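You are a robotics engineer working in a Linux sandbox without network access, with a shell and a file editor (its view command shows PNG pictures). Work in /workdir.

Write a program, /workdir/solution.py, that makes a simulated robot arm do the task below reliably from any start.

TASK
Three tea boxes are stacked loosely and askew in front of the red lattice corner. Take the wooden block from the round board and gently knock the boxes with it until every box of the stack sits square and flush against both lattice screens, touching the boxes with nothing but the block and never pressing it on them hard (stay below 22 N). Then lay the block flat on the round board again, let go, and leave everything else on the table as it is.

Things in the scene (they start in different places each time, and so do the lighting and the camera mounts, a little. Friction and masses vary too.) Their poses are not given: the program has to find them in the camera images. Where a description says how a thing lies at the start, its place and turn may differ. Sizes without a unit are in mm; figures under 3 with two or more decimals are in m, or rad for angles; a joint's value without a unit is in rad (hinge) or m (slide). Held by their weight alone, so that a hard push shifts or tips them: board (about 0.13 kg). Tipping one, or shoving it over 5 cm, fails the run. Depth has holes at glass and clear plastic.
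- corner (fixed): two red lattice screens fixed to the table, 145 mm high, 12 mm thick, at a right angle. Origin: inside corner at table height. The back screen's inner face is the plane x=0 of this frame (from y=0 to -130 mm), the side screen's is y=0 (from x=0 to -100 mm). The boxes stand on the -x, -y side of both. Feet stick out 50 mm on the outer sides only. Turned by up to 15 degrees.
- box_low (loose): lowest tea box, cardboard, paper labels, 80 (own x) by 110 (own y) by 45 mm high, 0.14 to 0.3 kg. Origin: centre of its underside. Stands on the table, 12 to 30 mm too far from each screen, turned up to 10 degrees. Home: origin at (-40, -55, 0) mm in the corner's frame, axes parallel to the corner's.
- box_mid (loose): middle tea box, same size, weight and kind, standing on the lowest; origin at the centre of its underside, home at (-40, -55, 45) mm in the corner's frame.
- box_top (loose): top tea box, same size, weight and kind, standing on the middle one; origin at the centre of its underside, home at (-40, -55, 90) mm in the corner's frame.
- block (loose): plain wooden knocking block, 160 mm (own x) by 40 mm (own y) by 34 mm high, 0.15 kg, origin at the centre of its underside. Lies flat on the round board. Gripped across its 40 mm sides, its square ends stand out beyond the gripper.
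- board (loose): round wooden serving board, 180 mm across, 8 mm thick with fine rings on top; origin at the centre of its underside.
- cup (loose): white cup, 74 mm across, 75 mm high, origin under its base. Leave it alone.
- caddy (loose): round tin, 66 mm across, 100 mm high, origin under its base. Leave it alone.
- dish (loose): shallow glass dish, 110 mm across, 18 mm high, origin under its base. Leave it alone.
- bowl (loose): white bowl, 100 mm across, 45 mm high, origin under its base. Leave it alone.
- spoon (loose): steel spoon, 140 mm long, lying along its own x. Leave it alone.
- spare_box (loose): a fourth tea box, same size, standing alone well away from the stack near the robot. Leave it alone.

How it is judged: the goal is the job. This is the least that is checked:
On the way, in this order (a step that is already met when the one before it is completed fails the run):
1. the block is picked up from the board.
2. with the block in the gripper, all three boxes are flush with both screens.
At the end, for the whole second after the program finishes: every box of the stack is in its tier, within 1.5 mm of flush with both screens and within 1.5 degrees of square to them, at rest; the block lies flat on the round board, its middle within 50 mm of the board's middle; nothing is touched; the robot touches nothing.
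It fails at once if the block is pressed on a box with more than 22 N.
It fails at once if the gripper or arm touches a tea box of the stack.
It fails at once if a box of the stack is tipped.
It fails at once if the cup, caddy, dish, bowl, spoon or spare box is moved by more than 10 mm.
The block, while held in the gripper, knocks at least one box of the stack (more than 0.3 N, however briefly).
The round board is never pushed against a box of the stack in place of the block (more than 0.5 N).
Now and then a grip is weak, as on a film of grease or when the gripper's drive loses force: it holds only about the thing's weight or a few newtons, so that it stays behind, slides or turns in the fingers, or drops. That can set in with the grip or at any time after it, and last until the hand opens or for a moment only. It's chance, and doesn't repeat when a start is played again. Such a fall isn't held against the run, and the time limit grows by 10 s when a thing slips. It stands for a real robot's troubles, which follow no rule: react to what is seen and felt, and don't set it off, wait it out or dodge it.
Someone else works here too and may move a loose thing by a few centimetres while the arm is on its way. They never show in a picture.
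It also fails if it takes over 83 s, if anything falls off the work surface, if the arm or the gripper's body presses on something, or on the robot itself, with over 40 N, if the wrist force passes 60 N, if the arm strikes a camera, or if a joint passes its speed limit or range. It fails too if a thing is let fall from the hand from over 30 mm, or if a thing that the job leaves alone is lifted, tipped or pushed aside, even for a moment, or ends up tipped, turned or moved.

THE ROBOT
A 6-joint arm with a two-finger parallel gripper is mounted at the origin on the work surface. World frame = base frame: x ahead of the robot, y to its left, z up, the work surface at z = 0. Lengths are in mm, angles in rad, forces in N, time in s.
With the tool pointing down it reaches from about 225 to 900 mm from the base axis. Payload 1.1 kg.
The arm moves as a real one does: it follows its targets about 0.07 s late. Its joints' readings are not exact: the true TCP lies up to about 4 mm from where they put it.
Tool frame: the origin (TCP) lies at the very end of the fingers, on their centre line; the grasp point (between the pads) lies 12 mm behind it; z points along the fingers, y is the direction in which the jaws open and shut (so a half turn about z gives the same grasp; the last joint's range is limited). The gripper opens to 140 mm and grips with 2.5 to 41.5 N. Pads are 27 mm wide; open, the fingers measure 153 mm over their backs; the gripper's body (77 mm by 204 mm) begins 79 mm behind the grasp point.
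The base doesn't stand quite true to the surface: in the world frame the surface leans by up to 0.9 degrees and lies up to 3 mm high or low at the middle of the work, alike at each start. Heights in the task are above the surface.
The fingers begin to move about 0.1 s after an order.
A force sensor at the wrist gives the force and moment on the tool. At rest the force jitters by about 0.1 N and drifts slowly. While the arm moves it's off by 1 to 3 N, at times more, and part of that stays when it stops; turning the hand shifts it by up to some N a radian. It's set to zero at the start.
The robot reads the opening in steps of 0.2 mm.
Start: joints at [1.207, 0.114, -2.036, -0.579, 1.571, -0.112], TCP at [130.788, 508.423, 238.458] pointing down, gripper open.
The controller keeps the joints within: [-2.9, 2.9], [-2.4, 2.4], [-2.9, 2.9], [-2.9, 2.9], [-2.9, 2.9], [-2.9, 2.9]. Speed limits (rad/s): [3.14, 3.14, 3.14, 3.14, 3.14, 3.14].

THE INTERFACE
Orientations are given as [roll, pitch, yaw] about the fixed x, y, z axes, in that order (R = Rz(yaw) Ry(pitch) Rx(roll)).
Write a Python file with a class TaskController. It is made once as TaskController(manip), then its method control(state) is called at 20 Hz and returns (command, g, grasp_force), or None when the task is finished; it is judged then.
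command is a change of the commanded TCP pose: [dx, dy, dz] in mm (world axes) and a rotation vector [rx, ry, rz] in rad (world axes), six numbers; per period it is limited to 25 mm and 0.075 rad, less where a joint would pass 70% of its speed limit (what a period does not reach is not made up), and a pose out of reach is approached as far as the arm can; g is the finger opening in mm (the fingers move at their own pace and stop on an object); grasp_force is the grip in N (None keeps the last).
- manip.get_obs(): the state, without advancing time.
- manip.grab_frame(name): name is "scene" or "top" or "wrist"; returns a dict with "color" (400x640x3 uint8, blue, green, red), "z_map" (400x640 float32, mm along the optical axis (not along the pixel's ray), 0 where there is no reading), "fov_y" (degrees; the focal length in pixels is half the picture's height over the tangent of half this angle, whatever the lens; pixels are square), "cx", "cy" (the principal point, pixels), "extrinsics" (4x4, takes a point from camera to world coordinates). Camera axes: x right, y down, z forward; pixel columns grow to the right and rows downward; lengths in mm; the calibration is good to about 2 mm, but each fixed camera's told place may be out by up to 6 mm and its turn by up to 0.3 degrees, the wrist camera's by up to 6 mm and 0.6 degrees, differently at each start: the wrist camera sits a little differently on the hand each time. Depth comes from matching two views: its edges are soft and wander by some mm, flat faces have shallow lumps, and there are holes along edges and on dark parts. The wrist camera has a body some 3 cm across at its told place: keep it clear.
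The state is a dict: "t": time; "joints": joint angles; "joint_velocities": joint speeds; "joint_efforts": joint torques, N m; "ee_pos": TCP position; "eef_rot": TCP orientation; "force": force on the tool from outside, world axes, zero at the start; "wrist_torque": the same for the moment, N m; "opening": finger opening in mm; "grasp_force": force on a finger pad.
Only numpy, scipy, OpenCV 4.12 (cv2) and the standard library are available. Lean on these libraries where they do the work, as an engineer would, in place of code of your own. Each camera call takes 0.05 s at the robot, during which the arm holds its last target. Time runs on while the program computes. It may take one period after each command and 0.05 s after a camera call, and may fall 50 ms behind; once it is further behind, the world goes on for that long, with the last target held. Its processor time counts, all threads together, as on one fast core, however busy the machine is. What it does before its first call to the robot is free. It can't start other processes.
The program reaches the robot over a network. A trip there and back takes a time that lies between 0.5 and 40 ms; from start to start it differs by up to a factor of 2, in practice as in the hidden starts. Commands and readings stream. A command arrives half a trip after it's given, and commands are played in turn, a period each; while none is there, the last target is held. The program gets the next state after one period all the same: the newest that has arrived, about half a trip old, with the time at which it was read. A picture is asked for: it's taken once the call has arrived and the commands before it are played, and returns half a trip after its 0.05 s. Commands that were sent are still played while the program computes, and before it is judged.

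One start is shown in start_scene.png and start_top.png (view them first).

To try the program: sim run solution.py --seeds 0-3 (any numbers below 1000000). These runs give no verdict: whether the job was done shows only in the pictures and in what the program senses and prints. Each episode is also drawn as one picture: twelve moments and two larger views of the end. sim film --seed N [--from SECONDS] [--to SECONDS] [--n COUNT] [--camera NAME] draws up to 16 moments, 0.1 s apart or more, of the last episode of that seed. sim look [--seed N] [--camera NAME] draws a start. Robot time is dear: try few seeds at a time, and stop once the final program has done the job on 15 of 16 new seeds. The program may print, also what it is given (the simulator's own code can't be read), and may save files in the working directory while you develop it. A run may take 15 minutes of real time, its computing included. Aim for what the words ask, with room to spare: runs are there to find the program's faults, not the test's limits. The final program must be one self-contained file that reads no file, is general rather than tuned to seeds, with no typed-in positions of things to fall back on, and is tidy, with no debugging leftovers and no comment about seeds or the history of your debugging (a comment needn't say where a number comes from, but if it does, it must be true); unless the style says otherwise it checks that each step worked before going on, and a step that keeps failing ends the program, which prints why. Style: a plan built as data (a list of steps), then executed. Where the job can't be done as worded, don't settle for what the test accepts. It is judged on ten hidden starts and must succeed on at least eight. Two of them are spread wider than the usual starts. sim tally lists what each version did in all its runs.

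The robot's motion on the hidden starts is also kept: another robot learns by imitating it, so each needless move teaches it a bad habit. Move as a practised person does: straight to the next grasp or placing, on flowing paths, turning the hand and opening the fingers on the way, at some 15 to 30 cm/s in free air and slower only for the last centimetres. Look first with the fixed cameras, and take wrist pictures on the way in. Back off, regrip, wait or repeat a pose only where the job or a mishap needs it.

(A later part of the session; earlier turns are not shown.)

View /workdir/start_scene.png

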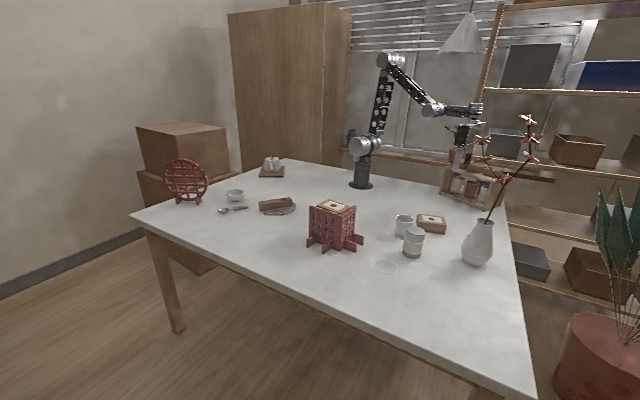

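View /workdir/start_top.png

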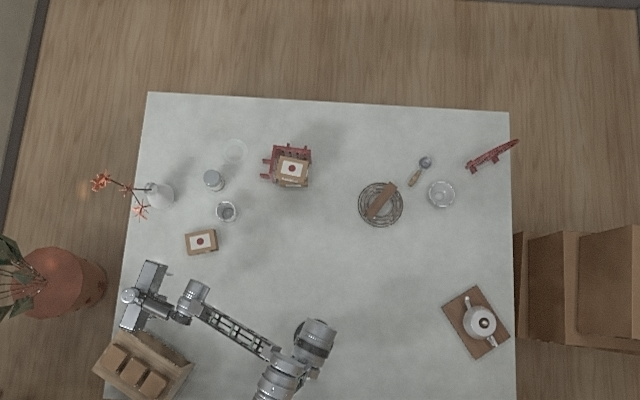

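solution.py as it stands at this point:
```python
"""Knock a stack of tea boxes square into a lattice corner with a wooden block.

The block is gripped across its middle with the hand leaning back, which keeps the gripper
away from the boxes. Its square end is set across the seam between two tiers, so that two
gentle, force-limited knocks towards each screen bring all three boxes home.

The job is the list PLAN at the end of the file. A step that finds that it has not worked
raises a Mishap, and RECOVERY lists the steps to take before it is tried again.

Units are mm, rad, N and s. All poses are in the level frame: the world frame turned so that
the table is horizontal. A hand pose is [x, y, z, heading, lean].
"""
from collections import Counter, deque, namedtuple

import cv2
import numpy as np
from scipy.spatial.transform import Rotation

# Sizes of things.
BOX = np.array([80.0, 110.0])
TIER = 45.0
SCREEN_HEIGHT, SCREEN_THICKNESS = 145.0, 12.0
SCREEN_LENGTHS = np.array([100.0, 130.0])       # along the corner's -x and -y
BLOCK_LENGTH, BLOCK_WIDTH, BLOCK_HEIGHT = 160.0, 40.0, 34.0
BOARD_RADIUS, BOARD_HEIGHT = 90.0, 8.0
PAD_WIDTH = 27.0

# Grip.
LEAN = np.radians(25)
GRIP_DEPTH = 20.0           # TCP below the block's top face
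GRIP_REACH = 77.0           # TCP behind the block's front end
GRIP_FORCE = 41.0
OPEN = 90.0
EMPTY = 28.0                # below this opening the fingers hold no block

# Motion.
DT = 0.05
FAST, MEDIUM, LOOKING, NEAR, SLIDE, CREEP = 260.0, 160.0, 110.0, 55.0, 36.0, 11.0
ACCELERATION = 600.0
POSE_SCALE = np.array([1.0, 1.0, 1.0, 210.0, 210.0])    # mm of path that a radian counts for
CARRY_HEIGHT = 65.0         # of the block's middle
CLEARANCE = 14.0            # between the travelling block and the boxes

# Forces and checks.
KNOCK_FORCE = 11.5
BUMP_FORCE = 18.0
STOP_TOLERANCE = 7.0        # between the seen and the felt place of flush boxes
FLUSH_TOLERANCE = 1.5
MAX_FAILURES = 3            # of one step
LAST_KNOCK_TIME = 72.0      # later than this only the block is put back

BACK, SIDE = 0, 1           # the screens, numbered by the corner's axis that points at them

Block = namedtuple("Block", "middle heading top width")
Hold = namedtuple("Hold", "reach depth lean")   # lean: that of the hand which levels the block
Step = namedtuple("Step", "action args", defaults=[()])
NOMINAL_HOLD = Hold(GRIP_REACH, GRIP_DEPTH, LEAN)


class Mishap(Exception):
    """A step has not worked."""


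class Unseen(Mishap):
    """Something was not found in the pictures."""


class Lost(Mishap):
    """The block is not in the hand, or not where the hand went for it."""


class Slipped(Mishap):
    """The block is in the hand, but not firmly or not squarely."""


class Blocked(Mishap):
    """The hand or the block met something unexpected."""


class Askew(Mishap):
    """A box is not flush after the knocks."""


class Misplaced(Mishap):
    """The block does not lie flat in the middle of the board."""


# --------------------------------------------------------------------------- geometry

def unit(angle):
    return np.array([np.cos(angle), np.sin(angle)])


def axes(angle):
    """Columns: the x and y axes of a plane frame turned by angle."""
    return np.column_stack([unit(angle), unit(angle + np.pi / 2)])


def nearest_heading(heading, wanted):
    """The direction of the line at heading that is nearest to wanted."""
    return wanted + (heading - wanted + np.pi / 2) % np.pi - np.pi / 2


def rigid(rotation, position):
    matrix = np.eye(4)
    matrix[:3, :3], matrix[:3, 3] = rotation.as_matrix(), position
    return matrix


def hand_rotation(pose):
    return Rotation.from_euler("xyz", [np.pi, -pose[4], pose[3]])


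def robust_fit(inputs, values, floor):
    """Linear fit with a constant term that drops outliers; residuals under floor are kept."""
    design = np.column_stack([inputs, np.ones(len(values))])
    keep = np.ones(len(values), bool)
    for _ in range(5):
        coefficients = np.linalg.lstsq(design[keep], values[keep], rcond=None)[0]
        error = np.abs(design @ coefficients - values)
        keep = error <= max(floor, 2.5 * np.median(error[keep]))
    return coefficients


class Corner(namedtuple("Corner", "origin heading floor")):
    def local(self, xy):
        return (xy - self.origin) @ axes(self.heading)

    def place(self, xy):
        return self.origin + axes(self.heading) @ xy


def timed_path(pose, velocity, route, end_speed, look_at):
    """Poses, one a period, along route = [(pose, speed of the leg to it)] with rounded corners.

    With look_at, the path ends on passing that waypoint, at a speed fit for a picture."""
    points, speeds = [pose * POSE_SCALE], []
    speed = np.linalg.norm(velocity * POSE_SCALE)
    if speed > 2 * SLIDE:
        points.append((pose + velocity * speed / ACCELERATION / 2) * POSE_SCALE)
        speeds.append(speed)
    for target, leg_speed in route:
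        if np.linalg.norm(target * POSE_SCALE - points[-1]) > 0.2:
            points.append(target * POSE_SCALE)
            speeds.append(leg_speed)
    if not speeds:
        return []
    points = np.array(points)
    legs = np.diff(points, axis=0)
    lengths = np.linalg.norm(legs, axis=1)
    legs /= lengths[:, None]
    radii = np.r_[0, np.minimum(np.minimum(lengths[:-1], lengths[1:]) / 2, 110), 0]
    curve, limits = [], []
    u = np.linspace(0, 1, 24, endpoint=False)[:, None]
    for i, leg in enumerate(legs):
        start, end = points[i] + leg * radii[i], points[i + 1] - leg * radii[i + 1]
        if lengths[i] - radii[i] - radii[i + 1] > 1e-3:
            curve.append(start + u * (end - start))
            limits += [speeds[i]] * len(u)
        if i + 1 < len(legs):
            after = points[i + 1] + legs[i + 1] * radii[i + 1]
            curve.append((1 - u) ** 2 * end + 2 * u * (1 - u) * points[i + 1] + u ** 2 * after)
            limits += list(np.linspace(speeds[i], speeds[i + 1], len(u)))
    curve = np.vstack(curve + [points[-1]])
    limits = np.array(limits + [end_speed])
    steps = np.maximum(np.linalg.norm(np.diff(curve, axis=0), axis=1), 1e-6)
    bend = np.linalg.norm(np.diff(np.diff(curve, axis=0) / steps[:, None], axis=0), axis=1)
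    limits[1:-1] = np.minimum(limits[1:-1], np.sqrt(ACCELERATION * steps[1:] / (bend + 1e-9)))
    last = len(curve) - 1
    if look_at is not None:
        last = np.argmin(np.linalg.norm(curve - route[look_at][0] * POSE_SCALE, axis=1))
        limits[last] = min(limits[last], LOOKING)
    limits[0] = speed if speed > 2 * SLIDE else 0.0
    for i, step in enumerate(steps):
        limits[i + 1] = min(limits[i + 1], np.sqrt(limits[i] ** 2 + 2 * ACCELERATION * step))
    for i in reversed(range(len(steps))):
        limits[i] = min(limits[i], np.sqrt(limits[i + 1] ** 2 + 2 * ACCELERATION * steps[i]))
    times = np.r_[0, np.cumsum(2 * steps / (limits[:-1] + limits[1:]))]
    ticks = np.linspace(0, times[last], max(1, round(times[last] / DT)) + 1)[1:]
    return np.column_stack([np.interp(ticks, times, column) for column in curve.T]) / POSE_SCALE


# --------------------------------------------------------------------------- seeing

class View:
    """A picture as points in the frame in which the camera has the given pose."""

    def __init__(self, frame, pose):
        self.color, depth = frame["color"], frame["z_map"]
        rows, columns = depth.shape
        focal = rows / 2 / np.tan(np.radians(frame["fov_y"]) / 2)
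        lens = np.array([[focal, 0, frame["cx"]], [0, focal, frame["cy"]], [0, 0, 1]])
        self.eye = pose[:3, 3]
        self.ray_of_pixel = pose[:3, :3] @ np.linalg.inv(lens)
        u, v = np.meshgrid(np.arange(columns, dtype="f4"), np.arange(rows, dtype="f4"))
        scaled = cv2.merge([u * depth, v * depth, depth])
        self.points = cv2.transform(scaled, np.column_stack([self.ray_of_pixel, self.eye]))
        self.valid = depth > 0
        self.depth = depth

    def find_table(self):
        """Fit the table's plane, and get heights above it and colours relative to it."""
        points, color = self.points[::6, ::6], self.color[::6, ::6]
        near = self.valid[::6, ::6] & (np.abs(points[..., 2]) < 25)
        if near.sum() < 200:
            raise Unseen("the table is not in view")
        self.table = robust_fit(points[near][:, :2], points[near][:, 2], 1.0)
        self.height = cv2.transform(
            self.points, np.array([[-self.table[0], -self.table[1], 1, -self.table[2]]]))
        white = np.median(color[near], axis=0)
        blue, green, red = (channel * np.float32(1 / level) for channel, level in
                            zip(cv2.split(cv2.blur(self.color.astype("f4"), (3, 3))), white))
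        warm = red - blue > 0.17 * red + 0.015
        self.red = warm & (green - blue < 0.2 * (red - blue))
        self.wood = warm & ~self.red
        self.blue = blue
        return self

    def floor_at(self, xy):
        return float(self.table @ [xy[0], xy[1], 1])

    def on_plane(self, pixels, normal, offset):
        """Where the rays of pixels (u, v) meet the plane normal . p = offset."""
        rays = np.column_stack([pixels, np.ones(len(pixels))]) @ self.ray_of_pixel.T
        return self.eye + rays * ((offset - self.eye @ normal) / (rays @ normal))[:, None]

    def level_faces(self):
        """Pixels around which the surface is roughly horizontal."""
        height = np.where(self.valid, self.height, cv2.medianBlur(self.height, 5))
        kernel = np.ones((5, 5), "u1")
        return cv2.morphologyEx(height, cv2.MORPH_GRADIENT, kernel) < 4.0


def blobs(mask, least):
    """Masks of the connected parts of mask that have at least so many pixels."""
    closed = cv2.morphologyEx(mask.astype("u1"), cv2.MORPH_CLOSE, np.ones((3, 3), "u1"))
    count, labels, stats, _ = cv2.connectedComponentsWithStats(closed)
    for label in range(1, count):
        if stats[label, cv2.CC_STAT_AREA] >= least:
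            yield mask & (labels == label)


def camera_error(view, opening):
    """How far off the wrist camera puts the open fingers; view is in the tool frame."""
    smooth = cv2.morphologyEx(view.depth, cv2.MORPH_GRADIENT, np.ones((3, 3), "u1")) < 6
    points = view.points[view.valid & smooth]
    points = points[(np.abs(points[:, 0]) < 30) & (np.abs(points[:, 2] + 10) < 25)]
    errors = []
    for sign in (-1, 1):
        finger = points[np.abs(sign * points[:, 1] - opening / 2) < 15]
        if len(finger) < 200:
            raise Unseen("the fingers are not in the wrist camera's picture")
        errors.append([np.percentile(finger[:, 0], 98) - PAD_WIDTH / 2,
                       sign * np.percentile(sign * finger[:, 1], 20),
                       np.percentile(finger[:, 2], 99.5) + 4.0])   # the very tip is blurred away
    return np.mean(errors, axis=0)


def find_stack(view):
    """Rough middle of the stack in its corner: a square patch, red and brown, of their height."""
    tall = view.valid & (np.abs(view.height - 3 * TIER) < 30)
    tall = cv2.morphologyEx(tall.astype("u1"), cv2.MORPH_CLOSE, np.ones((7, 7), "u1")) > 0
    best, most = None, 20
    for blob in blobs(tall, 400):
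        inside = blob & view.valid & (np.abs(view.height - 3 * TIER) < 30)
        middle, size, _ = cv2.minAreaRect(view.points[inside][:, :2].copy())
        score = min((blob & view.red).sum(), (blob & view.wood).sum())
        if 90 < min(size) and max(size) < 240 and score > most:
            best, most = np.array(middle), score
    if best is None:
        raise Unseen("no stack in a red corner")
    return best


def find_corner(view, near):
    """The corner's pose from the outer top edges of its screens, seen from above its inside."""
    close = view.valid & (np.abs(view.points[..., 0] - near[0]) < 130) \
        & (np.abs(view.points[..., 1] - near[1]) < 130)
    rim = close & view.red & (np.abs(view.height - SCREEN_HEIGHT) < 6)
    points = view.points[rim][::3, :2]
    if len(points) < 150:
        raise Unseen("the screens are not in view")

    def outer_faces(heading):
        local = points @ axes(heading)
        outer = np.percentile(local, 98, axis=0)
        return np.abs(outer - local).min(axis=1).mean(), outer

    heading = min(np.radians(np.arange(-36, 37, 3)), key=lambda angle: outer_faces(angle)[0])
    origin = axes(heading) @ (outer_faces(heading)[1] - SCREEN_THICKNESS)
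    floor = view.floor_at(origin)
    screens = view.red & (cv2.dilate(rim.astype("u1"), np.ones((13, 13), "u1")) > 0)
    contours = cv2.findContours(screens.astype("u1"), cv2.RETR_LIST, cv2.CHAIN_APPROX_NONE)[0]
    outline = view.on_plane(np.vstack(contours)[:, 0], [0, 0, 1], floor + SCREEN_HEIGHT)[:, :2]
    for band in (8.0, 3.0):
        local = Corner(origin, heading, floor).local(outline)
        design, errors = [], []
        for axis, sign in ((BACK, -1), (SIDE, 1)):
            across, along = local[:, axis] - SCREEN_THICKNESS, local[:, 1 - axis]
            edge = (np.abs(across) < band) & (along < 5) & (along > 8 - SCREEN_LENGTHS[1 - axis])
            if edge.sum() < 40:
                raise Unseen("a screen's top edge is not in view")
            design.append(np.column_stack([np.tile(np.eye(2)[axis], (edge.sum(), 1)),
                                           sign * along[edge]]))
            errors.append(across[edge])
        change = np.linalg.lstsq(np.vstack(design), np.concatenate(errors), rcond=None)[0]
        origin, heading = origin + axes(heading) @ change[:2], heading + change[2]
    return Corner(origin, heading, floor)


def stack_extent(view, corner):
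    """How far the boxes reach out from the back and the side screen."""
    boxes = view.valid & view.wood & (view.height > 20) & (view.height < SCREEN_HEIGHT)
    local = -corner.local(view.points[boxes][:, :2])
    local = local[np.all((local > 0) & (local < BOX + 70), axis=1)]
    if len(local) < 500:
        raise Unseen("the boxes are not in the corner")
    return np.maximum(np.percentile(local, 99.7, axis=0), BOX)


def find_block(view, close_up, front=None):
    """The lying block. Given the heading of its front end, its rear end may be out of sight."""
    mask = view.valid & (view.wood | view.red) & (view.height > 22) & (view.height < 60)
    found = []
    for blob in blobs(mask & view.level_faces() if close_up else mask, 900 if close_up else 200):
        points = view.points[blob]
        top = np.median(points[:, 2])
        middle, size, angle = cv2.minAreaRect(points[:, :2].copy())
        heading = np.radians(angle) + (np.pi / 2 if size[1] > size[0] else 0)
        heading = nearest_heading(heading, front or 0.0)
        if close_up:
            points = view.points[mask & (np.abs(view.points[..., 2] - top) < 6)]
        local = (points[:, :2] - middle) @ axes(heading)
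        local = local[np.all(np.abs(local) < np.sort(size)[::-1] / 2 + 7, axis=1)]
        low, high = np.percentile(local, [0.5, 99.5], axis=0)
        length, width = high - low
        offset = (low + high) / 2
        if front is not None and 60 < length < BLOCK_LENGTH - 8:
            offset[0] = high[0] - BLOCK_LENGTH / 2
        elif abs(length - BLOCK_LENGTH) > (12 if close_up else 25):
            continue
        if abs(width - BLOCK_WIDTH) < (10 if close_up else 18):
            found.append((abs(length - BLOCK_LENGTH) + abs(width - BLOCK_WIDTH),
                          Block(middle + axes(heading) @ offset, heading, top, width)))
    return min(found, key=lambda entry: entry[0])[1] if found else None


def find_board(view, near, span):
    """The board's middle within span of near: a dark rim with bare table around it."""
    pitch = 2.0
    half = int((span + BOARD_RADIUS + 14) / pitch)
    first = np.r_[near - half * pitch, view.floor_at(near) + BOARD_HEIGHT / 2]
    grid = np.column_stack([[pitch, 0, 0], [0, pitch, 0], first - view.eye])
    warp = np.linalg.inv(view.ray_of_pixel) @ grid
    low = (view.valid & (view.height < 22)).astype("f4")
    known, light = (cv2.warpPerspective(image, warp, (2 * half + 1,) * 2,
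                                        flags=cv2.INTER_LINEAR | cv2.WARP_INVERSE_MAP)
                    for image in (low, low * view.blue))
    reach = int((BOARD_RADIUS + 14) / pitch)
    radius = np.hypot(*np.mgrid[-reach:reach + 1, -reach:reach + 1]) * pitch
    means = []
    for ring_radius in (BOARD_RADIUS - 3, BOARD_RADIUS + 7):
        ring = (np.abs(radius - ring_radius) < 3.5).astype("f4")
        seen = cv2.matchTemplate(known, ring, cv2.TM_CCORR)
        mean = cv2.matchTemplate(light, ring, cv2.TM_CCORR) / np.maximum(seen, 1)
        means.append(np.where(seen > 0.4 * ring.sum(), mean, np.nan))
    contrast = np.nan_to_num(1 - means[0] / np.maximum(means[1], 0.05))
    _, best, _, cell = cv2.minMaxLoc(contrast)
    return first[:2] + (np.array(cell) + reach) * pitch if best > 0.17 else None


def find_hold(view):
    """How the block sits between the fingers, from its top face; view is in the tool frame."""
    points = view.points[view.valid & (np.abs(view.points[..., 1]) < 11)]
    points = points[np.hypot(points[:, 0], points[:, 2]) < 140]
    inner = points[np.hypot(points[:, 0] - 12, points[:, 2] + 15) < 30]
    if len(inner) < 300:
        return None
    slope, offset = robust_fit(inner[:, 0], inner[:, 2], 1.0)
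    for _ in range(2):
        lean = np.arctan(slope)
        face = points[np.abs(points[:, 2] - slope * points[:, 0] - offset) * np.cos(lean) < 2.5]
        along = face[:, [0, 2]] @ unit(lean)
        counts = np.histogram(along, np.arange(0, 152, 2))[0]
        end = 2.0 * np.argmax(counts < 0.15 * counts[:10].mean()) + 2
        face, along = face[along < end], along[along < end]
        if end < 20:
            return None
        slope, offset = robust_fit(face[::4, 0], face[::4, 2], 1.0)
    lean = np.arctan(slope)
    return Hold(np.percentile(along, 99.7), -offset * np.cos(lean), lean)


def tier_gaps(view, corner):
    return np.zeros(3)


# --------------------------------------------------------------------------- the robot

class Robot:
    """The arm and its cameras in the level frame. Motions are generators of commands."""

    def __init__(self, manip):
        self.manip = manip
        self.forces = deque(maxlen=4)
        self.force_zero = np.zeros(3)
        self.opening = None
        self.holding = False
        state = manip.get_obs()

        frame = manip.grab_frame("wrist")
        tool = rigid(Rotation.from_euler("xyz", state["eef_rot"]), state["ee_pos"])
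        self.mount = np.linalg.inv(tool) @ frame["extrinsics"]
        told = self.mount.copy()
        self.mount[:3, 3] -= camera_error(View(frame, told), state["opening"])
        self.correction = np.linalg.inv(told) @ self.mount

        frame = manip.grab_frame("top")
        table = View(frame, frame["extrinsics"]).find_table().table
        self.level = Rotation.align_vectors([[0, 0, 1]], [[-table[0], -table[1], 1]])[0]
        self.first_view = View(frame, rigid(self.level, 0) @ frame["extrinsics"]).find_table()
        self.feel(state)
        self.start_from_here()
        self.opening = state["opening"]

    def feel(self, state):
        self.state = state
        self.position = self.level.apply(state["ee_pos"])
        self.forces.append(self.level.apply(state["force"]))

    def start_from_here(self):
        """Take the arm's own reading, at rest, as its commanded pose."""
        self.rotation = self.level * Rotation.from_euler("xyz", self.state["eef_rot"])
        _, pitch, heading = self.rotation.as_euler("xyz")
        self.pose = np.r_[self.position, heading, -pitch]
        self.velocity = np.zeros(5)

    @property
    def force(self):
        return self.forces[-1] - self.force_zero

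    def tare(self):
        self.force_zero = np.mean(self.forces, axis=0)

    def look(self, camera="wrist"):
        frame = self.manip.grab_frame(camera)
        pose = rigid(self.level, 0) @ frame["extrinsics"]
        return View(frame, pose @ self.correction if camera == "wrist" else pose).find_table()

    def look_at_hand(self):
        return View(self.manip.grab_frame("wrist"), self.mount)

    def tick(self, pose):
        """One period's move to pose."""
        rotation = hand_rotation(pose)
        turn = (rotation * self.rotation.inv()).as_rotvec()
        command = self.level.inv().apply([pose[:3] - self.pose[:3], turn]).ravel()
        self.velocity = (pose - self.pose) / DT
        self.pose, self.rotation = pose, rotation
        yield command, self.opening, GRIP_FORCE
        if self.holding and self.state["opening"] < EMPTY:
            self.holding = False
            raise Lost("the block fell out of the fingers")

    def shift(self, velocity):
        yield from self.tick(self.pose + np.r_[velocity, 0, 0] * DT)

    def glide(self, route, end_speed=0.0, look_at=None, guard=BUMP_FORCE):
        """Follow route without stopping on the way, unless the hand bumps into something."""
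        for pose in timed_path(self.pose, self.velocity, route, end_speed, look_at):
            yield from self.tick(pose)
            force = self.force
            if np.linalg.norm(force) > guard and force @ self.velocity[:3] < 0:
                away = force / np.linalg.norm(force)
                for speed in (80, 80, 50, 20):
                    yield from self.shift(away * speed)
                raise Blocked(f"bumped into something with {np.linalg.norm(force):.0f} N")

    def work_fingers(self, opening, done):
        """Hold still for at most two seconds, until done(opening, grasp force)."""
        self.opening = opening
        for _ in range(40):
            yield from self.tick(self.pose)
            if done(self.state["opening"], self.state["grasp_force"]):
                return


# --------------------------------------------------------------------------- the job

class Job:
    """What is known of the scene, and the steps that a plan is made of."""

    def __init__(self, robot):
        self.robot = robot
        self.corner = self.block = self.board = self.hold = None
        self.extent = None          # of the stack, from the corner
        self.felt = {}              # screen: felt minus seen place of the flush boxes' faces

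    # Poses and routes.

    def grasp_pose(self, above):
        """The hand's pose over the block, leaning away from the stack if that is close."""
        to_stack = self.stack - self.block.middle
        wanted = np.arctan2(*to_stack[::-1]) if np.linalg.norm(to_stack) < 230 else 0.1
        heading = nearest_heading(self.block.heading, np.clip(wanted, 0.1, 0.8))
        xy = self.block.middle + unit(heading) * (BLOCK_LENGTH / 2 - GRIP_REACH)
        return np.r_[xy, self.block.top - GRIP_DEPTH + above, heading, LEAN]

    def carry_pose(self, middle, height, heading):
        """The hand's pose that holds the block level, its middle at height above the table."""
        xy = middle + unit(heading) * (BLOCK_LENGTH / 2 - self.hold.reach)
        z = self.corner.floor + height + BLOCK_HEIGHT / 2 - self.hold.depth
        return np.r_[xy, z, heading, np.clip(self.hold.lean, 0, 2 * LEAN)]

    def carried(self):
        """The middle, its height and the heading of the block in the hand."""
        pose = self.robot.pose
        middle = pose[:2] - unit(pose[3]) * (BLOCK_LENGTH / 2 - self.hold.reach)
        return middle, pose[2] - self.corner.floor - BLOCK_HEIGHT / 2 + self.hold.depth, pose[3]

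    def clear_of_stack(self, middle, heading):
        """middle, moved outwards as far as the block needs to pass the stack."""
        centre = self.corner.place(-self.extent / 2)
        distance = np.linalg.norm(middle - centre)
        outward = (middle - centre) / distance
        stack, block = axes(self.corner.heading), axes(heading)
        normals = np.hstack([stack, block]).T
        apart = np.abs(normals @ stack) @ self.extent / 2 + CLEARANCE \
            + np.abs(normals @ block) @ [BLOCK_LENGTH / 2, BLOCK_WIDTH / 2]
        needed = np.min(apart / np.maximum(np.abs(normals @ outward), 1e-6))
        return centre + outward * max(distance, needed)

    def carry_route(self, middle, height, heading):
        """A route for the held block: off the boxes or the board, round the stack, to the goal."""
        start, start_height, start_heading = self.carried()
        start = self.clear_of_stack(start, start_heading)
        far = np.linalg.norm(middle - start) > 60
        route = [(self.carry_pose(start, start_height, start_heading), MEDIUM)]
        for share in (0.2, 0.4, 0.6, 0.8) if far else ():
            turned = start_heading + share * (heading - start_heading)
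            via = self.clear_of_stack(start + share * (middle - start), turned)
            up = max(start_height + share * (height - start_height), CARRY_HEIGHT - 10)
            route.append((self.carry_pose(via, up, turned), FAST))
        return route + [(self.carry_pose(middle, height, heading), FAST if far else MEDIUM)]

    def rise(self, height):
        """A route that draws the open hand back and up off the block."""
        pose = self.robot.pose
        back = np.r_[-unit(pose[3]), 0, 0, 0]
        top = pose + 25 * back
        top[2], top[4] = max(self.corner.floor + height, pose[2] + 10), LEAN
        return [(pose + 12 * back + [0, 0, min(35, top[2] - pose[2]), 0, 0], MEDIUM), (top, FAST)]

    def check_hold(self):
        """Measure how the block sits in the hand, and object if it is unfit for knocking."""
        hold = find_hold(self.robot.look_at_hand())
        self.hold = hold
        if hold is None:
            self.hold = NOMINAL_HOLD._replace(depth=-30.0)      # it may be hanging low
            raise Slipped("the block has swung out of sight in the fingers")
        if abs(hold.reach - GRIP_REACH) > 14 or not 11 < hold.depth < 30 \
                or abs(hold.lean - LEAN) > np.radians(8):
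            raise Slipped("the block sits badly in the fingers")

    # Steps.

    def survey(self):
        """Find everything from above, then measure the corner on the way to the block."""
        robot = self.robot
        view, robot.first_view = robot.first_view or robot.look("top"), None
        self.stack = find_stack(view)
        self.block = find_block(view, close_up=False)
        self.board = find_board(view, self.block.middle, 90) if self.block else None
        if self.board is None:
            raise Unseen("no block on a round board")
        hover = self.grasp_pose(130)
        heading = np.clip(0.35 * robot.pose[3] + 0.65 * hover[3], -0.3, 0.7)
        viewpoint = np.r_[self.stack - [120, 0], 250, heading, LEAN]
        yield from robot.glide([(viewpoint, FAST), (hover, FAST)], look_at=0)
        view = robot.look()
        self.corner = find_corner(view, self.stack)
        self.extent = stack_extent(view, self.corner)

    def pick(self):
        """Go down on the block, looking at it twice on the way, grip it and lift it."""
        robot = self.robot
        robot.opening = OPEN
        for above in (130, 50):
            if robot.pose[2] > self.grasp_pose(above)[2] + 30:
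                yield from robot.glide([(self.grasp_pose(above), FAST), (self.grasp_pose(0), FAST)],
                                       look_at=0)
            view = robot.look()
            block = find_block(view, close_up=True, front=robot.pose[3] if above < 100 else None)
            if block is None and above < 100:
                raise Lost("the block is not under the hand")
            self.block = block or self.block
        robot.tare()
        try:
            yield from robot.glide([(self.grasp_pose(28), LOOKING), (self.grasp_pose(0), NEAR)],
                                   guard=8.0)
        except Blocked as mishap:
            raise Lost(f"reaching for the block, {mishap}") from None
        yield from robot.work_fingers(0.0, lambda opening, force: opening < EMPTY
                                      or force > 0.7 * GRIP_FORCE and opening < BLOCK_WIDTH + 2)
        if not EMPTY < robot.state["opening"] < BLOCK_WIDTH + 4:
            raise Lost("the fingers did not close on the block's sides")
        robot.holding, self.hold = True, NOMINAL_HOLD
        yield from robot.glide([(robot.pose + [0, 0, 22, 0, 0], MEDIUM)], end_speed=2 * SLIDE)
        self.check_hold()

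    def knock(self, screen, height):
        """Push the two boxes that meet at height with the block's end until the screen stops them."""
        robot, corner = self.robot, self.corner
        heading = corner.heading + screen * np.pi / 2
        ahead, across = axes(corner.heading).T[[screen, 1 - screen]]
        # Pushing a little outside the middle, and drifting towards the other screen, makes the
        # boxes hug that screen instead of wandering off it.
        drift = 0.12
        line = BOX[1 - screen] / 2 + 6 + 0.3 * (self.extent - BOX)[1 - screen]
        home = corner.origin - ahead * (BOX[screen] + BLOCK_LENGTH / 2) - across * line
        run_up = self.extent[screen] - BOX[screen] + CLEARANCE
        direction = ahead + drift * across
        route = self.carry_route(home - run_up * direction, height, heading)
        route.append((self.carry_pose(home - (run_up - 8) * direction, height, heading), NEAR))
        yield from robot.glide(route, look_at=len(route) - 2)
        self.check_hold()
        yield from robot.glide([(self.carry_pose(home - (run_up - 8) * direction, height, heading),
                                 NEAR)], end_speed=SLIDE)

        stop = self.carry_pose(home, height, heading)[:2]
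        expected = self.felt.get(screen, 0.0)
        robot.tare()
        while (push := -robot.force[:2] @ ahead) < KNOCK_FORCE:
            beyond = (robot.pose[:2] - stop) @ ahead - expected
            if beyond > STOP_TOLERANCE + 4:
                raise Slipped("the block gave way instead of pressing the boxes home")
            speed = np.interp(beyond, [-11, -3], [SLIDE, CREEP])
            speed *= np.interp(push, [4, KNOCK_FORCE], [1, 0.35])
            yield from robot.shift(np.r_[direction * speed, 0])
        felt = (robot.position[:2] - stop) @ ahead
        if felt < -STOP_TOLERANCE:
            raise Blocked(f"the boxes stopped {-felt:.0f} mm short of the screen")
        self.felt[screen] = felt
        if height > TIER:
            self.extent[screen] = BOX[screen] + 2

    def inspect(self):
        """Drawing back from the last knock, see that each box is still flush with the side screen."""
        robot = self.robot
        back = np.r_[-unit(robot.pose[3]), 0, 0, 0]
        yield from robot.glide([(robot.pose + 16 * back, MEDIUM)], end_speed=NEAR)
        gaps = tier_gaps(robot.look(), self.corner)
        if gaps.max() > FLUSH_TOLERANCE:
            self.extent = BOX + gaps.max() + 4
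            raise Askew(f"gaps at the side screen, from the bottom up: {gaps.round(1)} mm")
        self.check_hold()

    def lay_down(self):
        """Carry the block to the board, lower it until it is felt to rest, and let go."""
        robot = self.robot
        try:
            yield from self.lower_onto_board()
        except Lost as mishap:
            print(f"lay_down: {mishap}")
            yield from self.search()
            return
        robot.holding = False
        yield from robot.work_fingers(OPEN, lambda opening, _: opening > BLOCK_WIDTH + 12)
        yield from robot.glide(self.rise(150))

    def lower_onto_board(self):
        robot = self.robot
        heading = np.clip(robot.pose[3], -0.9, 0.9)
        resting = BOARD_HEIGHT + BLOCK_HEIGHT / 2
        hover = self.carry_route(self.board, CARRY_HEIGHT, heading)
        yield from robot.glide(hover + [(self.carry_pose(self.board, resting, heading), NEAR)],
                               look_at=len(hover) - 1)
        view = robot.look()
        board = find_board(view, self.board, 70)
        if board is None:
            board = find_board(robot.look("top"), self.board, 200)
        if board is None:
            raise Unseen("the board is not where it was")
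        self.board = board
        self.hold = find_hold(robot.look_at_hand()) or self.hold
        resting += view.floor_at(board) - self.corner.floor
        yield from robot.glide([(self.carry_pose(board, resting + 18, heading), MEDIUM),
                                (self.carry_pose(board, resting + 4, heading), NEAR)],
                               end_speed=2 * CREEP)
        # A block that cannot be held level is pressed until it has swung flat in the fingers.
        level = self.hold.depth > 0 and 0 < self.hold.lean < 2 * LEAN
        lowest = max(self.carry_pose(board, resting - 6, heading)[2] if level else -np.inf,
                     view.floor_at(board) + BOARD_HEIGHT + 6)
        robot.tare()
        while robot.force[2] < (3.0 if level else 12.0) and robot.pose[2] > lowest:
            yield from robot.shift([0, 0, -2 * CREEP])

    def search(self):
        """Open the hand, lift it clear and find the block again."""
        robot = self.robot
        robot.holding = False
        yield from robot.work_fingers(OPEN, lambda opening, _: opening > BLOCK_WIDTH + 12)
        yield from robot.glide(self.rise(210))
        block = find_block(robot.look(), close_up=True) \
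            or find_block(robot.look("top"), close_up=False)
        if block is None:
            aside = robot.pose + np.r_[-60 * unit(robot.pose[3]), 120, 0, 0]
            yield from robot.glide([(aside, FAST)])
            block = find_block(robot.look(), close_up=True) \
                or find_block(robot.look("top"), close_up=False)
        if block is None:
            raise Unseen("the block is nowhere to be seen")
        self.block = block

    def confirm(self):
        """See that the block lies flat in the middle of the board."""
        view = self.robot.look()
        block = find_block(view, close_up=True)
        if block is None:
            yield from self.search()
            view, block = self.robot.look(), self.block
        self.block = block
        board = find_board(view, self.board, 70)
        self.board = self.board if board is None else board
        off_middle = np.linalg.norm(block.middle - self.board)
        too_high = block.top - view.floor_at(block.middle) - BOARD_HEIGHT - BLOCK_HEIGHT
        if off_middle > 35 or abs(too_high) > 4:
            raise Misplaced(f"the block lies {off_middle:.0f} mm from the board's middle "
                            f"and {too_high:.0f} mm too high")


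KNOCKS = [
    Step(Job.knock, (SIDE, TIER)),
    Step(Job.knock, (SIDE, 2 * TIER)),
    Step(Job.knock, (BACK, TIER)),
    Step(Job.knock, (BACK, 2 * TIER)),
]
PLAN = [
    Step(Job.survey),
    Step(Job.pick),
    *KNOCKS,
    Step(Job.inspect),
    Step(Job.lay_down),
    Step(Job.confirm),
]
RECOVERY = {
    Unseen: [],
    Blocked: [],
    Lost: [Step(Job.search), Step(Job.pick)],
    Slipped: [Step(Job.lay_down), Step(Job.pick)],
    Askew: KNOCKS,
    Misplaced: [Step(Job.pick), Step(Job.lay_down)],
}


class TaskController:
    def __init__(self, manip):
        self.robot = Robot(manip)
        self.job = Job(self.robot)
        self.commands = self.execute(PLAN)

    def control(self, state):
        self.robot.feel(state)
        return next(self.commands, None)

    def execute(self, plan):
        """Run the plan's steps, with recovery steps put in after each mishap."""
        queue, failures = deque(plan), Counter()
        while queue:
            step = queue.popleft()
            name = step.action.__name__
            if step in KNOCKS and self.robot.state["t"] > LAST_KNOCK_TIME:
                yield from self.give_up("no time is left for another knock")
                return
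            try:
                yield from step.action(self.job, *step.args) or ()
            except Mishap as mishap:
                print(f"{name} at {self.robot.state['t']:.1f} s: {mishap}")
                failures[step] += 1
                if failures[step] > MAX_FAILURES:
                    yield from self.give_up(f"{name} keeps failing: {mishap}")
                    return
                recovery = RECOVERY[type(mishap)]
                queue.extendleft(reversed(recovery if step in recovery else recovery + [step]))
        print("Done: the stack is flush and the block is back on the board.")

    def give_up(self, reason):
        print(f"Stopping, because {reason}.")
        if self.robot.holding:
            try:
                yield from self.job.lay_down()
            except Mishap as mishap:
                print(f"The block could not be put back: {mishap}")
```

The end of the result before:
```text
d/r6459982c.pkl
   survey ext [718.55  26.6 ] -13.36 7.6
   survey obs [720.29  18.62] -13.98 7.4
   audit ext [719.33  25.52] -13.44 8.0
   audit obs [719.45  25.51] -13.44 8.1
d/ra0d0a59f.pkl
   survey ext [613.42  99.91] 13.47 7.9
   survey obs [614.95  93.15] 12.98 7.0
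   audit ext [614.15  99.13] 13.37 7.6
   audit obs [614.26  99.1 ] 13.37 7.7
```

```bash
cd /workdir; python3 - <<'E'
s=open('solution.py').read()
def rep(a,b):
    global s
    assert s.count(a)==1,a
    s=s.replace(a,b)
def between(a,b,new):
    global s
    i=s.index(a);j=s.index(b,i);s=s[:i]+new+s[j:]
rep("        self.blue = blue\n","        self.blue, self.warmth = blue, red - blue\n")
rep('''    def level_faces(self):''','''    def unroll(self, image, first, column_step, row_step, size):
        """image as it falls on a plane grid of size (columns, rows) that begins at first."""
        grid = np.column_stack([column_step, row_step, first - self.eye])
        return cv2.warpPerspective(image, np.linalg.inv(self.ray_of_pixel) @ grid, size,
                                   flags=cv2.INTER_LINEAR | cv2.WARP_INVERSE_MAP)

    def level_faces(self):''')
between("    grid = np.column_stack([[pitch","    reach = int(",'''    low = (view.valid & (view.height < 22)).astype("f4")
    known, light = (view.unroll(image, first, [pitch, 0, 0], [0, pitch, 0], (2 * half + 1,) * 2)
                    for image in (low, low * view.blue))
''')
between("def tier_gaps","# ------",'''def tier_gaps(view, corner):
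    """Each box's gap to the back screen, from the bottom up; NaN for a box that is hidden.

    Seen from the -y side, the boxes' free upright edges and the outer edge of the screen's
    end stand out against the table."""
    boxes = view.valid & view.wood & (view.height > 10) & (view.height < 3 * TIER - 12)
    local = corner.local(view.points[boxes][:, :2])
    faces = local[(np.abs(local[:, 0] + BOX[0] / 2) < 30) & (np.abs(local[:, 1] + BOX[1]) < 9), 1]
    if len(faces) < 300:
        return np.full(3, np.nan)
    face = np.median(faces)
    pitch, columns = 0.25, 120

    def edge(x, y, low, high, inward):
        """x of the upright edge expected near (x, y), between two heights."""
        start = x - inward * 22
        first = np.r_[corner.place([start, y]), corner.floor + low]
        step = np.r_[unit(corner.heading) * inward * pitch, 0]
        warmth = view.unroll(view.warmth, first, step, [0, 0, 1], (columns, int(high - low)))
        profile = np.median(warmth, axis=0)
        outside, inside = np.median(profile[:16]), np.median(profile[-16:])
        if inside - outside < 0.06:
            return np.nan
        return start + inward * pitch * np.sum(profile < (outside + inside) / 2)

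    screen = edge(SCREEN_THICKNESS, face + BOX[1] - SCREEN_LENGTHS[1], 50, 95, -1)
    edges = [edge(-BOX[0], face, low, high, 1) for low, high in ((26, 42), (54, 82), (94, 108))]
    return screen - SCREEN_THICKNESS - BOX[0] - np.array(edges)


''')
rep('''        frame = self.manip.grab_frame(camera)
''','''        frame = self.frame = self.manip.grab_frame(camera)
''')
rep('''    def look_at_hand(self):
        return View(self.manip.grab_frame("wrist"), self.mount)''','''    def look_at_hand(self, anew=True):
        """A wrist picture in the tool frame: a new one, or the one that look has just taken."""
        return View(self.manip.grab_frame("wrist") if anew else self.frame, self.mount)''')
rep("        self.opening = None\n","        self.frame = None\n")
rep('''check_hold(self):''','check_hold(self, anew=True):')
rep("find_hold(self.robot.look_at_hand())","find_hold(self.robot.look_at_hand(anew))")
between("    def knock(","    def lay_down",'''    def knock(self, screen, height):
        """Push the two boxes that meet at height with the block's end, up to the screen."""
        robot, corner, other = self.robot, self.corner, 1 - screen
        heading = corner.heading + screen * np.pi / 2
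        ahead, across = axes(corner.heading).T[[screen, other]]
        # Boxes that already touch the other screen keep to it if they are pushed a little
        # outside their middle and slightly towards it.
        direction = ahead + (0.1 if other in self.felt else 0.0) * across
        line = BOX[other] / 2 + 5 + 0.55 * (self.extent - BOX)[other]
        home = corner.origin - ahead * (BOX[screen] + BLOCK_LENGTH / 2) - across * line
        touch = home - (self.extent - BOX)[screen] * direction

        route = self.carry_route(touch - (CLEARANCE + 6) * direction, height, heading)
        route += [(self.carry_pose(touch - gap * direction, height, heading), LOOKING)
                  for gap in (CLEARANCE - 4, 0)]
        yield from robot.glide(route, end_speed=SLIDE, look_at=len(route) - 2)
        self.check_hold()
        yield from robot.glide([(self.carry_pose(touch, height, heading), NEAR)], end_speed=SLIDE)

        stop = self.carry_pose(home, height, heading)[:2]
        yield from self.press(stop + ahead * self.felt.get(screen, 0.0), ahead, across, direction)
        self.extent[other] += max(0.0, (stop - robot.pose[:2]) @ across)
        felt = (robot.position[:2] - stop) @ ahead
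        if felt < -STOP_TOLERANCE:
            raise Blocked(f"the boxes stopped {-felt:.0f} mm short of the screen")
        self.felt[screen] = felt
        if height > TIER:
            self.extent[screen] = BOX[screen] + 2

    def press(self, stop, ahead, across, direction):
        """Advance, slowing near stop, until the block bears squarely with KNOCK_FORCE.

        A box that wedges askew pushes the block sideways; giving way rolls it square."""
        robot = self.robot
        robot.tare()
        pressed_for = 0.0
        while True:
            push, sideways = -robot.force[:2] @ ahead, robot.force[:2] @ across
            beyond = (robot.pose[:2] - stop) @ ahead
            pressed_for += DT * (push > KNOCK_FORCE - 2)
            wedged = abs(sideways) > 0.15 * push and beyond < -1
            if push >= KNOCK_FORCE and not wedged or pressed_for > 4:
                return
            if beyond > STOP_TOLERANCE + 4:
                raise Slipped("the block gave way instead of pressing the boxes home")
            speed = np.interp(beyond, [-12, -4], [SLIDE, CREEP])
            speed = min(speed, np.interp(push, [4, 8, KNOCK_FORCE, KNOCK_FORCE + 4],
                                         [SLIDE, CREEP, 2.5, -6]))
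            give = 2.5 * sideways * np.interp(push, [4, 8], [0, 1]) * wedged
            yield from robot.shift(np.r_[direction * speed + across * give, 0])

    def inspect(self):
        """Drawing back from the last knock, see that each box has kept to the back screen."""
        robot = self.robot
        back = np.r_[-unit(robot.pose[3]), 0, 0, 0]
        yield from robot.glide([(robot.pose + 52 * back, MEDIUM)], end_speed=LOOKING)
        gaps = tier_gaps(robot.look(), self.corner)
        self.check_hold(anew=False)
        print(f"Gaps at the back screen, from the bottom up: {gaps.round(1)} mm")
        if not np.all(gaps < FLUSH_TOLERANCE):
            self.extent = BOX + np.nan_to_num(gaps, nan=30).max() + 4
            raise Askew("not every box is seen to be flush")

''')
rep('''        board = find_board(view, self.board, 70)
        if board is None:
            board = find''','''        self.hold = find_hold(robot.look_at_hand(anew=False)) or self.hold
        board = find_board(view, self.board, 70)
        if board is None:
            board = find''')
rep("        self.hold = find_hold(robot.look_at_hand()) or self.hold\n","")
rep('''resting + 4, heading), NEAR)],
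                               end_speed=2 * CREEP)''','''resting + 3, heading), NEAR)],
                               end_speed=CREEP)''')
rep("yield from robot.shift([0, 0, -2 * CREEP])","yield from robot.shift([0, 0, -CREEP if level else -2 * CREEP])")
between("KNOCKS = [","PLAN = [",'''# The broad faces come first: a turned box pushed along its length can wedge against the screen.
KNOCKS = [
    Step(Job.knock, (BACK, TIER)),
    Step(Job.knock, (BACK, 2 * TIER)),
    Step(Job.knock, (SIDE, TIER)),
    Step(Job.knock, (SIDE, 2 * TIER)),
]
''')
open('solution.py','w').write(s)
E
rm d/r*.pkl; cat solution.py devtail.py > dev.py; sim run dev.py --seeds 0,2,3,4 || sim run dev.py --seeds 2-4
```

```text
seed 0: ran (80.77 s, 0.08 s of it while the program computed)
  peaks (forces smoothed over 0.04 s; joint_speed as a share of its limit): {'wrist_N': 13.04, 'joint_speed': 0.46}
  printed:
     [survey() 0.1-3.1] (Corner(origin=([718.55,  26.6 ]), heading=-0.233, floor=7.627), ([107.74, 141.85]), Block(middle=([ 404.19, -222.82]), heading=0.090, top=43.048, width=45.764), ([ 418.19, -212.82]))
     [pick() 3.1-6.3] (Block(middle=([ 399.79, -223.56]), heading=0.111, top=48.884, width=38.539), Hold(reach=76.790, depth=19.628, lean=0.434))
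     [knock(0, 45.0) 6.3-10.9] ({0: -0.968}, Hold(reach=76.823, depth=19.623, lean=0.435), 'peak', 11.7)
     [knock(0, 90.0) 10.9-13.5] ({0: -0.992}, Hold(reach=76.871, depth=19.618, lean=0.434), 'peak', 13.1)
     [knock(1, 45.0) 13.5-17.7] ({0: -0.992, 1: -4.107}, Hold(reach=76.874, depth=19.588, lean=0.434), 'peak', 12.8)
     [knock(1, 90.0) 17.7-20.6] ({0: -0.992, 1: -4.113}, Hold(reach=76.805, depth=19.588, lean=0.434), 'peak', 12.5)
    Gaps at the back screen, from the bottom up: [nan nan nan] mm
     [inspect() 20.6-21.0] 
    inspect at 21.0 s: not every box is seen to be flush
     [knock(0, 45.0) 21.0-25.6] ({0: -0.707, 1: -4.113}, Hold(reach=77.038, depth=19.597, lean=0.434), 'peak', 10.3)
     [knock(0, 90.0) 25.6-28.4] ({0: -0.905, 1: -4.113}, Hold(reach=76.956, depth=19.649, lean=0.434), 'peak', 12.2)
     [knock(1, 45.0) 28.4-33.1] ({0: -0.905, 1: -3.868}, Hold(reach=77.114, depth=19.599, lean=0.435), 'peak', 13.0)
     [knock(1, 90.0) 33.1-36.1] ({0: -0.905, 1: -4.048}, Hold(reach=76.881, depth=19.582, lean=0.434), 'peak', 12.5)
    Gaps at the back screen, from the bottom up: [nan nan nan] mm
     [inspect() 36.1-36.5] 
    inspect at 36.5 s: not every box is seen to be flush
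     [knock(0, 45.0) 36.5-41.1] ({0: -0.865, 1: -4.048}, Hold(reach=76.890, depth=19.622, lean=0.433), 'peak', 11.3)
     [knock(0, 90.0) 41.1-43.9] ({0: -1.054, 1: -4.048}, Hold(reach=76.806, depth=19.632, lean=0.434), 'peak', 12.4)
     [knock(1, 45.0) 43.9-48.5] ({0: -1.054, 1: -4.249}, Hold(reach=76.732, depth=19.594, lean=0.435), 'peak', 12.4)
     [knock(1, 90.0) 48.5-51.5] ({0: -1.054, 1: -4.161}, Hold(reach=76.772, depth=19.606, lean=0.434), 'peak', 12.6)
    Gaps at the back screen, from the bottom up: [nan nan nan] mm
     [inspect() 51.5-52.0] 
    inspect at 52.0 s: not every box is seen to be flush
     [knock(0, 45.0) 52.0-56.6] ({0: -0.753, 1: -4.161}, Hold(reach=76.986, depth=19.666, lean=0.435), 'peak', 11.7)
     [knock(0, 90.0) 56.6-59.4] ({0: -0.971, 1: -4.161}, Hold(reach=76.893, depth=19.603, lean=0.434), 'peak', 12.7)
     [knock(1, 45.0) 59.4-64.0] ({0: -0.971, 1: -3.915}, Hold(reach=77.074, depth=19.603, lean=0.434), 'peak', 12.4)
     [knock(1, 90.0) 64.0-67.0] ({0: -0.971, 1: -3.845}, Hold(reach=77.082, depth=19.619, lean=0.435), 'peak', 12.4)
    Gaps at the back screen, from the bottom up: [nan nan nan] mm
     [inspect() 67.0-67.5] 
    inspect at 67.5 s: not every box is seen to be flush
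    Stopping, because inspect keeps failing: not every box is seen to be flush.
    key 6459982c
seed 2: ran (79.65 s, 0.07 s of it while the program computed)
  peaks (forces smoothed over 0.04 s; joint_speed as a share of its limit): {'wrist_N': 12.78, 'joint_speed': 0.46}
  printed:
     [survey() 0.1-2.6] (Corner(origin=([691.22, 189.71]), heading=-0.204, floor=5.460), ([110.93, 130.74]), Block(middle=([ 495.97, -336.64]), heading=0.034, top=43.557, width=49.534), ([ 501.97, -336.64]))
     [pick() 2.6-6.7] (Block(middle=([ 490.6 , -335.52]), heading=0.019, top=47.857, width=38.679), Hold(reach=77.057, depth=20.283, lean=0.435))
     [knock(0, 45.0) 6.7-10.8] ({0: -3.699}, Hold(reach=77.145, depth=20.291, lean=0.435), 'peak', 12.1)
     [knock(0, 90.0) 10.8-13.4] ({0: -3.829}, Hold(reach=76.984, depth=20.262, lean=0.434), 'peak', 12.9)
     [knock(1, 45.0) 13.4-17.4] ({0: -3.829, 1: -1.877}, Hold(reach=77.089, depth=20.304, lean=0.435), 'peak', 12.8)
     [knock(1, 90.0) 17.4-19.9] ({0: -3.829, 1: -1.928}, Hold(reach=77.028, depth=20.286, lean=0.435), 'peak', 12.6)
    Gaps at the back screen, from the bottom up: [nan nan nan] mm
     [inspect() 19.9-20.4] 
    inspect at 20.4 s: not every box is seen to be flush
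     [knock(0, 45.0) 20.4-24.9] ({0: -3.821, 1: -1.928}, Hold(reach=76.999, depth=20.298, lean=0.434), 'peak', 10.8)
     [knock(0, 90.0) 24.9-27.6] ({0: -3.642, 1: -1.928}, Hold(reach=77.135, depth=20.315, lean=0.435), 'peak', 12.2)
     [knock(1, 45.0) 27.6-32.2] ({0: -3.642, 1: -1.853}, Hold(reach=77.137, depth=20.269, lean=0.435), 'peak', 13.0)
     [knock(1, 90.0) 32.2-35.1] ({0: -3.642, 1: -1.823}, Hold(reach=77.134, depth=20.280, lean=0.434), 'peak', 12.6)
    Gaps at the back screen, from the bottom up: [nan nan nan] mm
     [inspect() 35.1-35.5] 
    inspect at 35.5 s: not every box is seen to be flush
     [knock(0, 45.0) 35.5-40.0] ({0: -3.704, 1: -1.823}, Hold(reach=77.106, depth=20.293, lean=0.435), 'peak', 10.8)
     [knock(0, 90.0) 40.0-42.8] ({0: -3.983, 1: -1.823}, Hold(reach=76.793, depth=20.299, lean=0.435), 'peak', 12.5)
     [knock(1, 45.0) 42.8-47.3] ({0: -3.983, 1: -1.898}, Hold(reach=77.098, depth=20.249, lean=0.434), 'peak', 12.8)
     [knock(1, 90.0) 47.3-50.2] ({0: -3.983, 1: -2.036}, Hold(reach=76.920, depth=20.285, lean=0.435), 'peak', 12.5)
    Gaps at the back screen, from the bottom up: [nan nan nan] mm
     [inspect() 50.2-50.7] 
    inspect at 50.7 s: not every box is seen to be flush
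     [knock(0, 45.0) 50.7-55.2] ({0: -3.838, 1: -2.036}, Hold(reach=76.974, depth=20.321, lean=0.435), 'peak', 10.5)
     [knock(0, 90.0) 55.2-57.9] ({0: -3.905, 1: -2.036}, Hold(reach=76.868, depth=20.308, lean=0.435), 'peak', 12.4)
     [knock(1, 45.0) 57.9-62.4] ({0: -3.905, 1: -1.872}, Hold(reach=77.114, depth=20.272, lean=0.435), 'peak', 12.7)
     [knock(1, 90.0) 62.4-65.3] ({0: -3.905, 1: -2.095}, Hold(reach=76.861, depth=20.299, lean=0.435), 'peak', 12.5)
    Gaps at the back screen, from the bottom up: [nan nan nan] mm
     [inspect() 65.3-65.8] 
    inspect at 65.8 s: not every box is seen to be flush
    Stopping, because inspect keeps failing: not every box is seen to be flush.
    key 2618287b
seed 3: ran (82.43 s, 0.07 s of it while the program computed)
  peaks (forces smoothed over 0.04 s; joint_speed as a share of its limit): {'wrist_N': 13.27, 'joint_speed': 0.46}
  printed:
     [survey() 0.1-2.9] (Corner(origin=([702.16, 124.79]), heading=0.040, floor=8.831), ([111.3 , 136.47]), Block(middle=([ 356.94, -257.09]), heading=-0.459, top=37.141, width=39.059), ([ 364.94, -271.09]))
     [pick() 2.9-6.6] (Block(middle=([ 352.91, -246.49]), heading=-0.415, top=47.648, width=38.407), Hold(reach=77.506, depth=19.322, lean=0.437))
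     [knock(0, 45.0) 6.6-11.0] ({0: -0.182}, Hold(reach=77.628, depth=19.303, lean=0.436), 'peak', 11.3)
     [knock(0, 90.0) 11.0-13.6] ({0: -0.355}, Hold(reach=77.454, depth=19.319, lean=0.437), 'peak', 13.2)
     [knock(1, 45.0) 13.6-17.8] ({0: -0.355, 1: -3.305}, Hold(reach=77.443, depth=19.257, lean=0.437), 'peak', 12.1)
     [knock(1, 90.0) 17.8-20.6] ({0: -0.355, 1: -3.469}, Hold(reach=77.405, depth=19.280, lean=0.437), 'peak', 12.2)
    Gaps at the back screen, from the bottom up: [nan nan nan] mm
     [inspect() 20.6-21.1] 
    inspect at 21.1 s: not every box is seen to be flush
     [knock(0, 45.0) 21.1-25.7] ({0: -0.205, 1: -3.469}, Hold(reach=77.549, depth=19.297, lean=0.436), 'peak', 11.7)
     [knock(0, 90.0) 25.7-28.5] ({0: -0.383, 1: -3.469}, Hold(reach=77.418, depth=19.310, lean=0.437), 'peak', 12.6)
     [knock(1, 45.0) 28.5-33.2] ({0: -0.383, 1: -3.519}, Hold(reach=77.280, depth=19.304, lean=0.438), 'peak', 12.2)
     [knock(1, 90.0) 33.2-36.3] ({0: -0.383, 1: -3.544}, Hold(reach=77.328, depth=19.274, lean=0.437), 'peak', 12.5)
    Gaps at the back screen, from the bottom up: [nan nan nan] mm
     [inspect() 36.3-36.8] 
    inspect at 36.8 s: not every box is seen to be flush
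     [knock(0, 45.0) 36.8-41.4] ({0: -0.420, 1: -3.544}, Hold(reach=77.328, depth=19.305, lean=0.437), 'peak', 11.9)
     [knock(0, 90.0) 41.4-44.2] ({0: -0.399, 1: -3.544}, Hold(reach=77.405, depth=19.319, lean=0.437), 'peak', 12.6)
     [knock(1, 45.0) 44.2-49.0] ({0: -0.399, 1: -3.648}, Hold(reach=77.150, depth=19.257, lean=0.437), 'peak', 12.4)
     [knock(1, 90.0) 49.0-52.0] ({0: -0.399, 1: -3.534}, Hold(reach=77.338, depth=19.296, lean=0.437), 'peak', 12.6)
    Gaps at the back screen, from the bottom up: [nan nan nan] mm
     [inspect() 52.0-52.5] 
    inspect at 52.5 s: not every box is seen to be flush
     [knock(0, 45.0) 52.5-57.1] ({0: -0.526, 1: -3.534}, Hold(reach=77.221, depth=19.325, lean=0.437), 'peak', 11.2)
     [knock(0, 90.0) 57.1-59.9] ({0: -0.636, 1: -3.534}, Hold(reach=77.169, depth=19.317, lean=0.436), 'peak', 12.2)
     [knock(1, 45.0) 59.9-64.6] ({0: -0.636, 1: -3.430}, Hold(reach=77.374, depth=19.255, lean=0.436), 'peak', 13.0)
     [knock(1, 90.0) 64.6-67.7] ({0: -0.636, 1: -3.475}, Hold(reach=77.402, depth=19.289, lean=0.436), 'peak', 12.4)
    Gaps at the back screen, from the bottom up: [nan nan nan] mm
     [inspect() 67.7-68.2] 
    inspect at 68.2 s: not every box is seen to be flush
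    Stopping, because inspect keeps failing: not every box is seen to be flush.
    key c1d570f6
seed 4: ran (79.88 s, 0.12 s of it while the program computed)
  peaks (forces smoothed over 0.04 s; joint_speed as a share of its limit): {'wrist_N': 12.84, 'joint_speed': 0.48}
  printed:
     [survey() 0.1-2.8] (Corner(origin=([677.53, 108.78]), heading=-0.195, floor=6.994), ([104.45, 130.69]), Block(middle=([ 410.45, -352.14]), heading=-0.344, top=45.006, width=43.981), ([ 408.45, -364.14]))
     [pick() 2.8-6.7] (Block(middle=([ 420.46, -348.6 ]), heading=-0.324, top=48.190, width=38.417), Hold(reach=77.048, depth=19.803, lean=0.435))
     [knock(0, 45.0) 6.7-10.6] ({0: -1.330}, Hold(reach=77.034, depth=19.779, lean=0.435), 'peak', 11.1)
     [knock(0, 90.0) 10.6-13.0] ({0: -1.749}, Hold(reach=76.711, depth=19.790, lean=0.435), 'peak', 12.1)
     [knock(1, 45.0) 13.0-16.9] ({0: -1.749, 1: -3.277}, Hold(reach=76.979, depth=19.784, lean=0.435), 'peak', 12.4)
     [knock(1, 90.0) 16.9-19.5] ({0: -1.749, 1: -3.319}, Hold(reach=76.776, depth=19.809, lean=0.436), 'peak', 12.3)
    Gaps at the back screen, from the bottom up: [nan nan nan] mm
     [inspect() 19.5-19.9] 
    inspect at 19.9 s: not every box is seen to be flush
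     [knock(0, 45.0) 19.9-24.6] ({0: -1.468, 1: -3.319}, Hold(reach=77.010, depth=19.785, lean=0.435), 'peak', 11.8)
     [knock(0, 90.0) 24.6-27.3] ({0: -1.900, 1: -3.319}, Hold(reach=76.654, depth=19.814, lean=0.435), 'peak', 12.4)
     [knock(1, 45.0) 27.3-31.9] ({0: -1.900, 1: -3.376}, Hold(reach=76.830, depth=19.759, lean=0.435), 'peak', 12.3)
     [knock(1, 90.0) 31.9-34.8] ({0: -1.900, 1: -3.309}, Hold(reach=76.829, depth=19.786, lean=0.435), 'peak', 12.4)
    Gaps at the back screen, from the bottom up: [nan nan nan] mm
     [inspect() 34.8-35.3] 
    inspect at 35.3 s: not every box is seen to be flush
     [knock(0, 45.0) 35.3-39.9] ({0: -1.582, 1: -3.309}, Hold(reach=76.871, depth=19.834, lean=0.436), 'peak', 11.8)
     [knock(0, 90.0) 39.9-42.7] ({0: -1.896, 1: -3.309}, Hold(reach=76.642, depth=19.837, lean=0.435), 'peak', 12.4)
     [knock(1, 45.0) 42.7-47.3] ({0: -1.896, 1: -3.244}, Hold(reach=76.942, depth=19.786, lean=0.436), 'peak', 12.6)
     [knock(1, 90.0) 47.3-50.2] ({0: -1.896, 1: -3.615}, Hold(reach=76.512, depth=19.768, lean=0.435), 'peak', 12.1)
    Gaps at the back screen, from the bottom up: [nan nan nan] mm
     [inspect() 50.2-50.6] 
    inspect at 50.6 s: not every box is seen to be flush
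     [knock(0, 45.0) 50.6-55.3] ({0: -1.792, 1: -3.615}, Hold(reach=76.662, depth=19.805, lean=0.435), 'peak', 11.5)
     [knock(0, 90.0) 55.3-58.1] ({0: -1.918, 1: -3.615}, Hold(reach=76.606, depth=19.816, lean=0.436), 'peak', 12.2)
     [knock(1, 45.0) 58.1-62.7] ({0: -1.918, 1: -3.165}, Hold(reach=77.005, depth=19.782, lean=0.436), 'peak', 12.4)
     [knock(1, 90.0) 62.7-65.6] ({0: -1.918, 1: -3.540}, Hold(reach=76.563, depth=19.806, lean=0.435), 'peak', 12.5)
    Gaps at the back screen, from the bottom up: [nan nan nan] mm
     [inspect() 65.6-66.0] 
    inspect at 66.0 s: not every box is seen to be flush
    Stopping, because inspect keeps failing: not every box is seen to be flush.
    key d48f6e55
seed 0 drawn, picture: /workdir/pics/film_15_0.png
seed 2 drawn, picture: /workdir/pics/film_15_2.png
seed 3 drawn, picture: /workdir/pics/film_15_3.png
seed 4 drawn, picture: /workdir/pics/film_15_4.png
4 run
```

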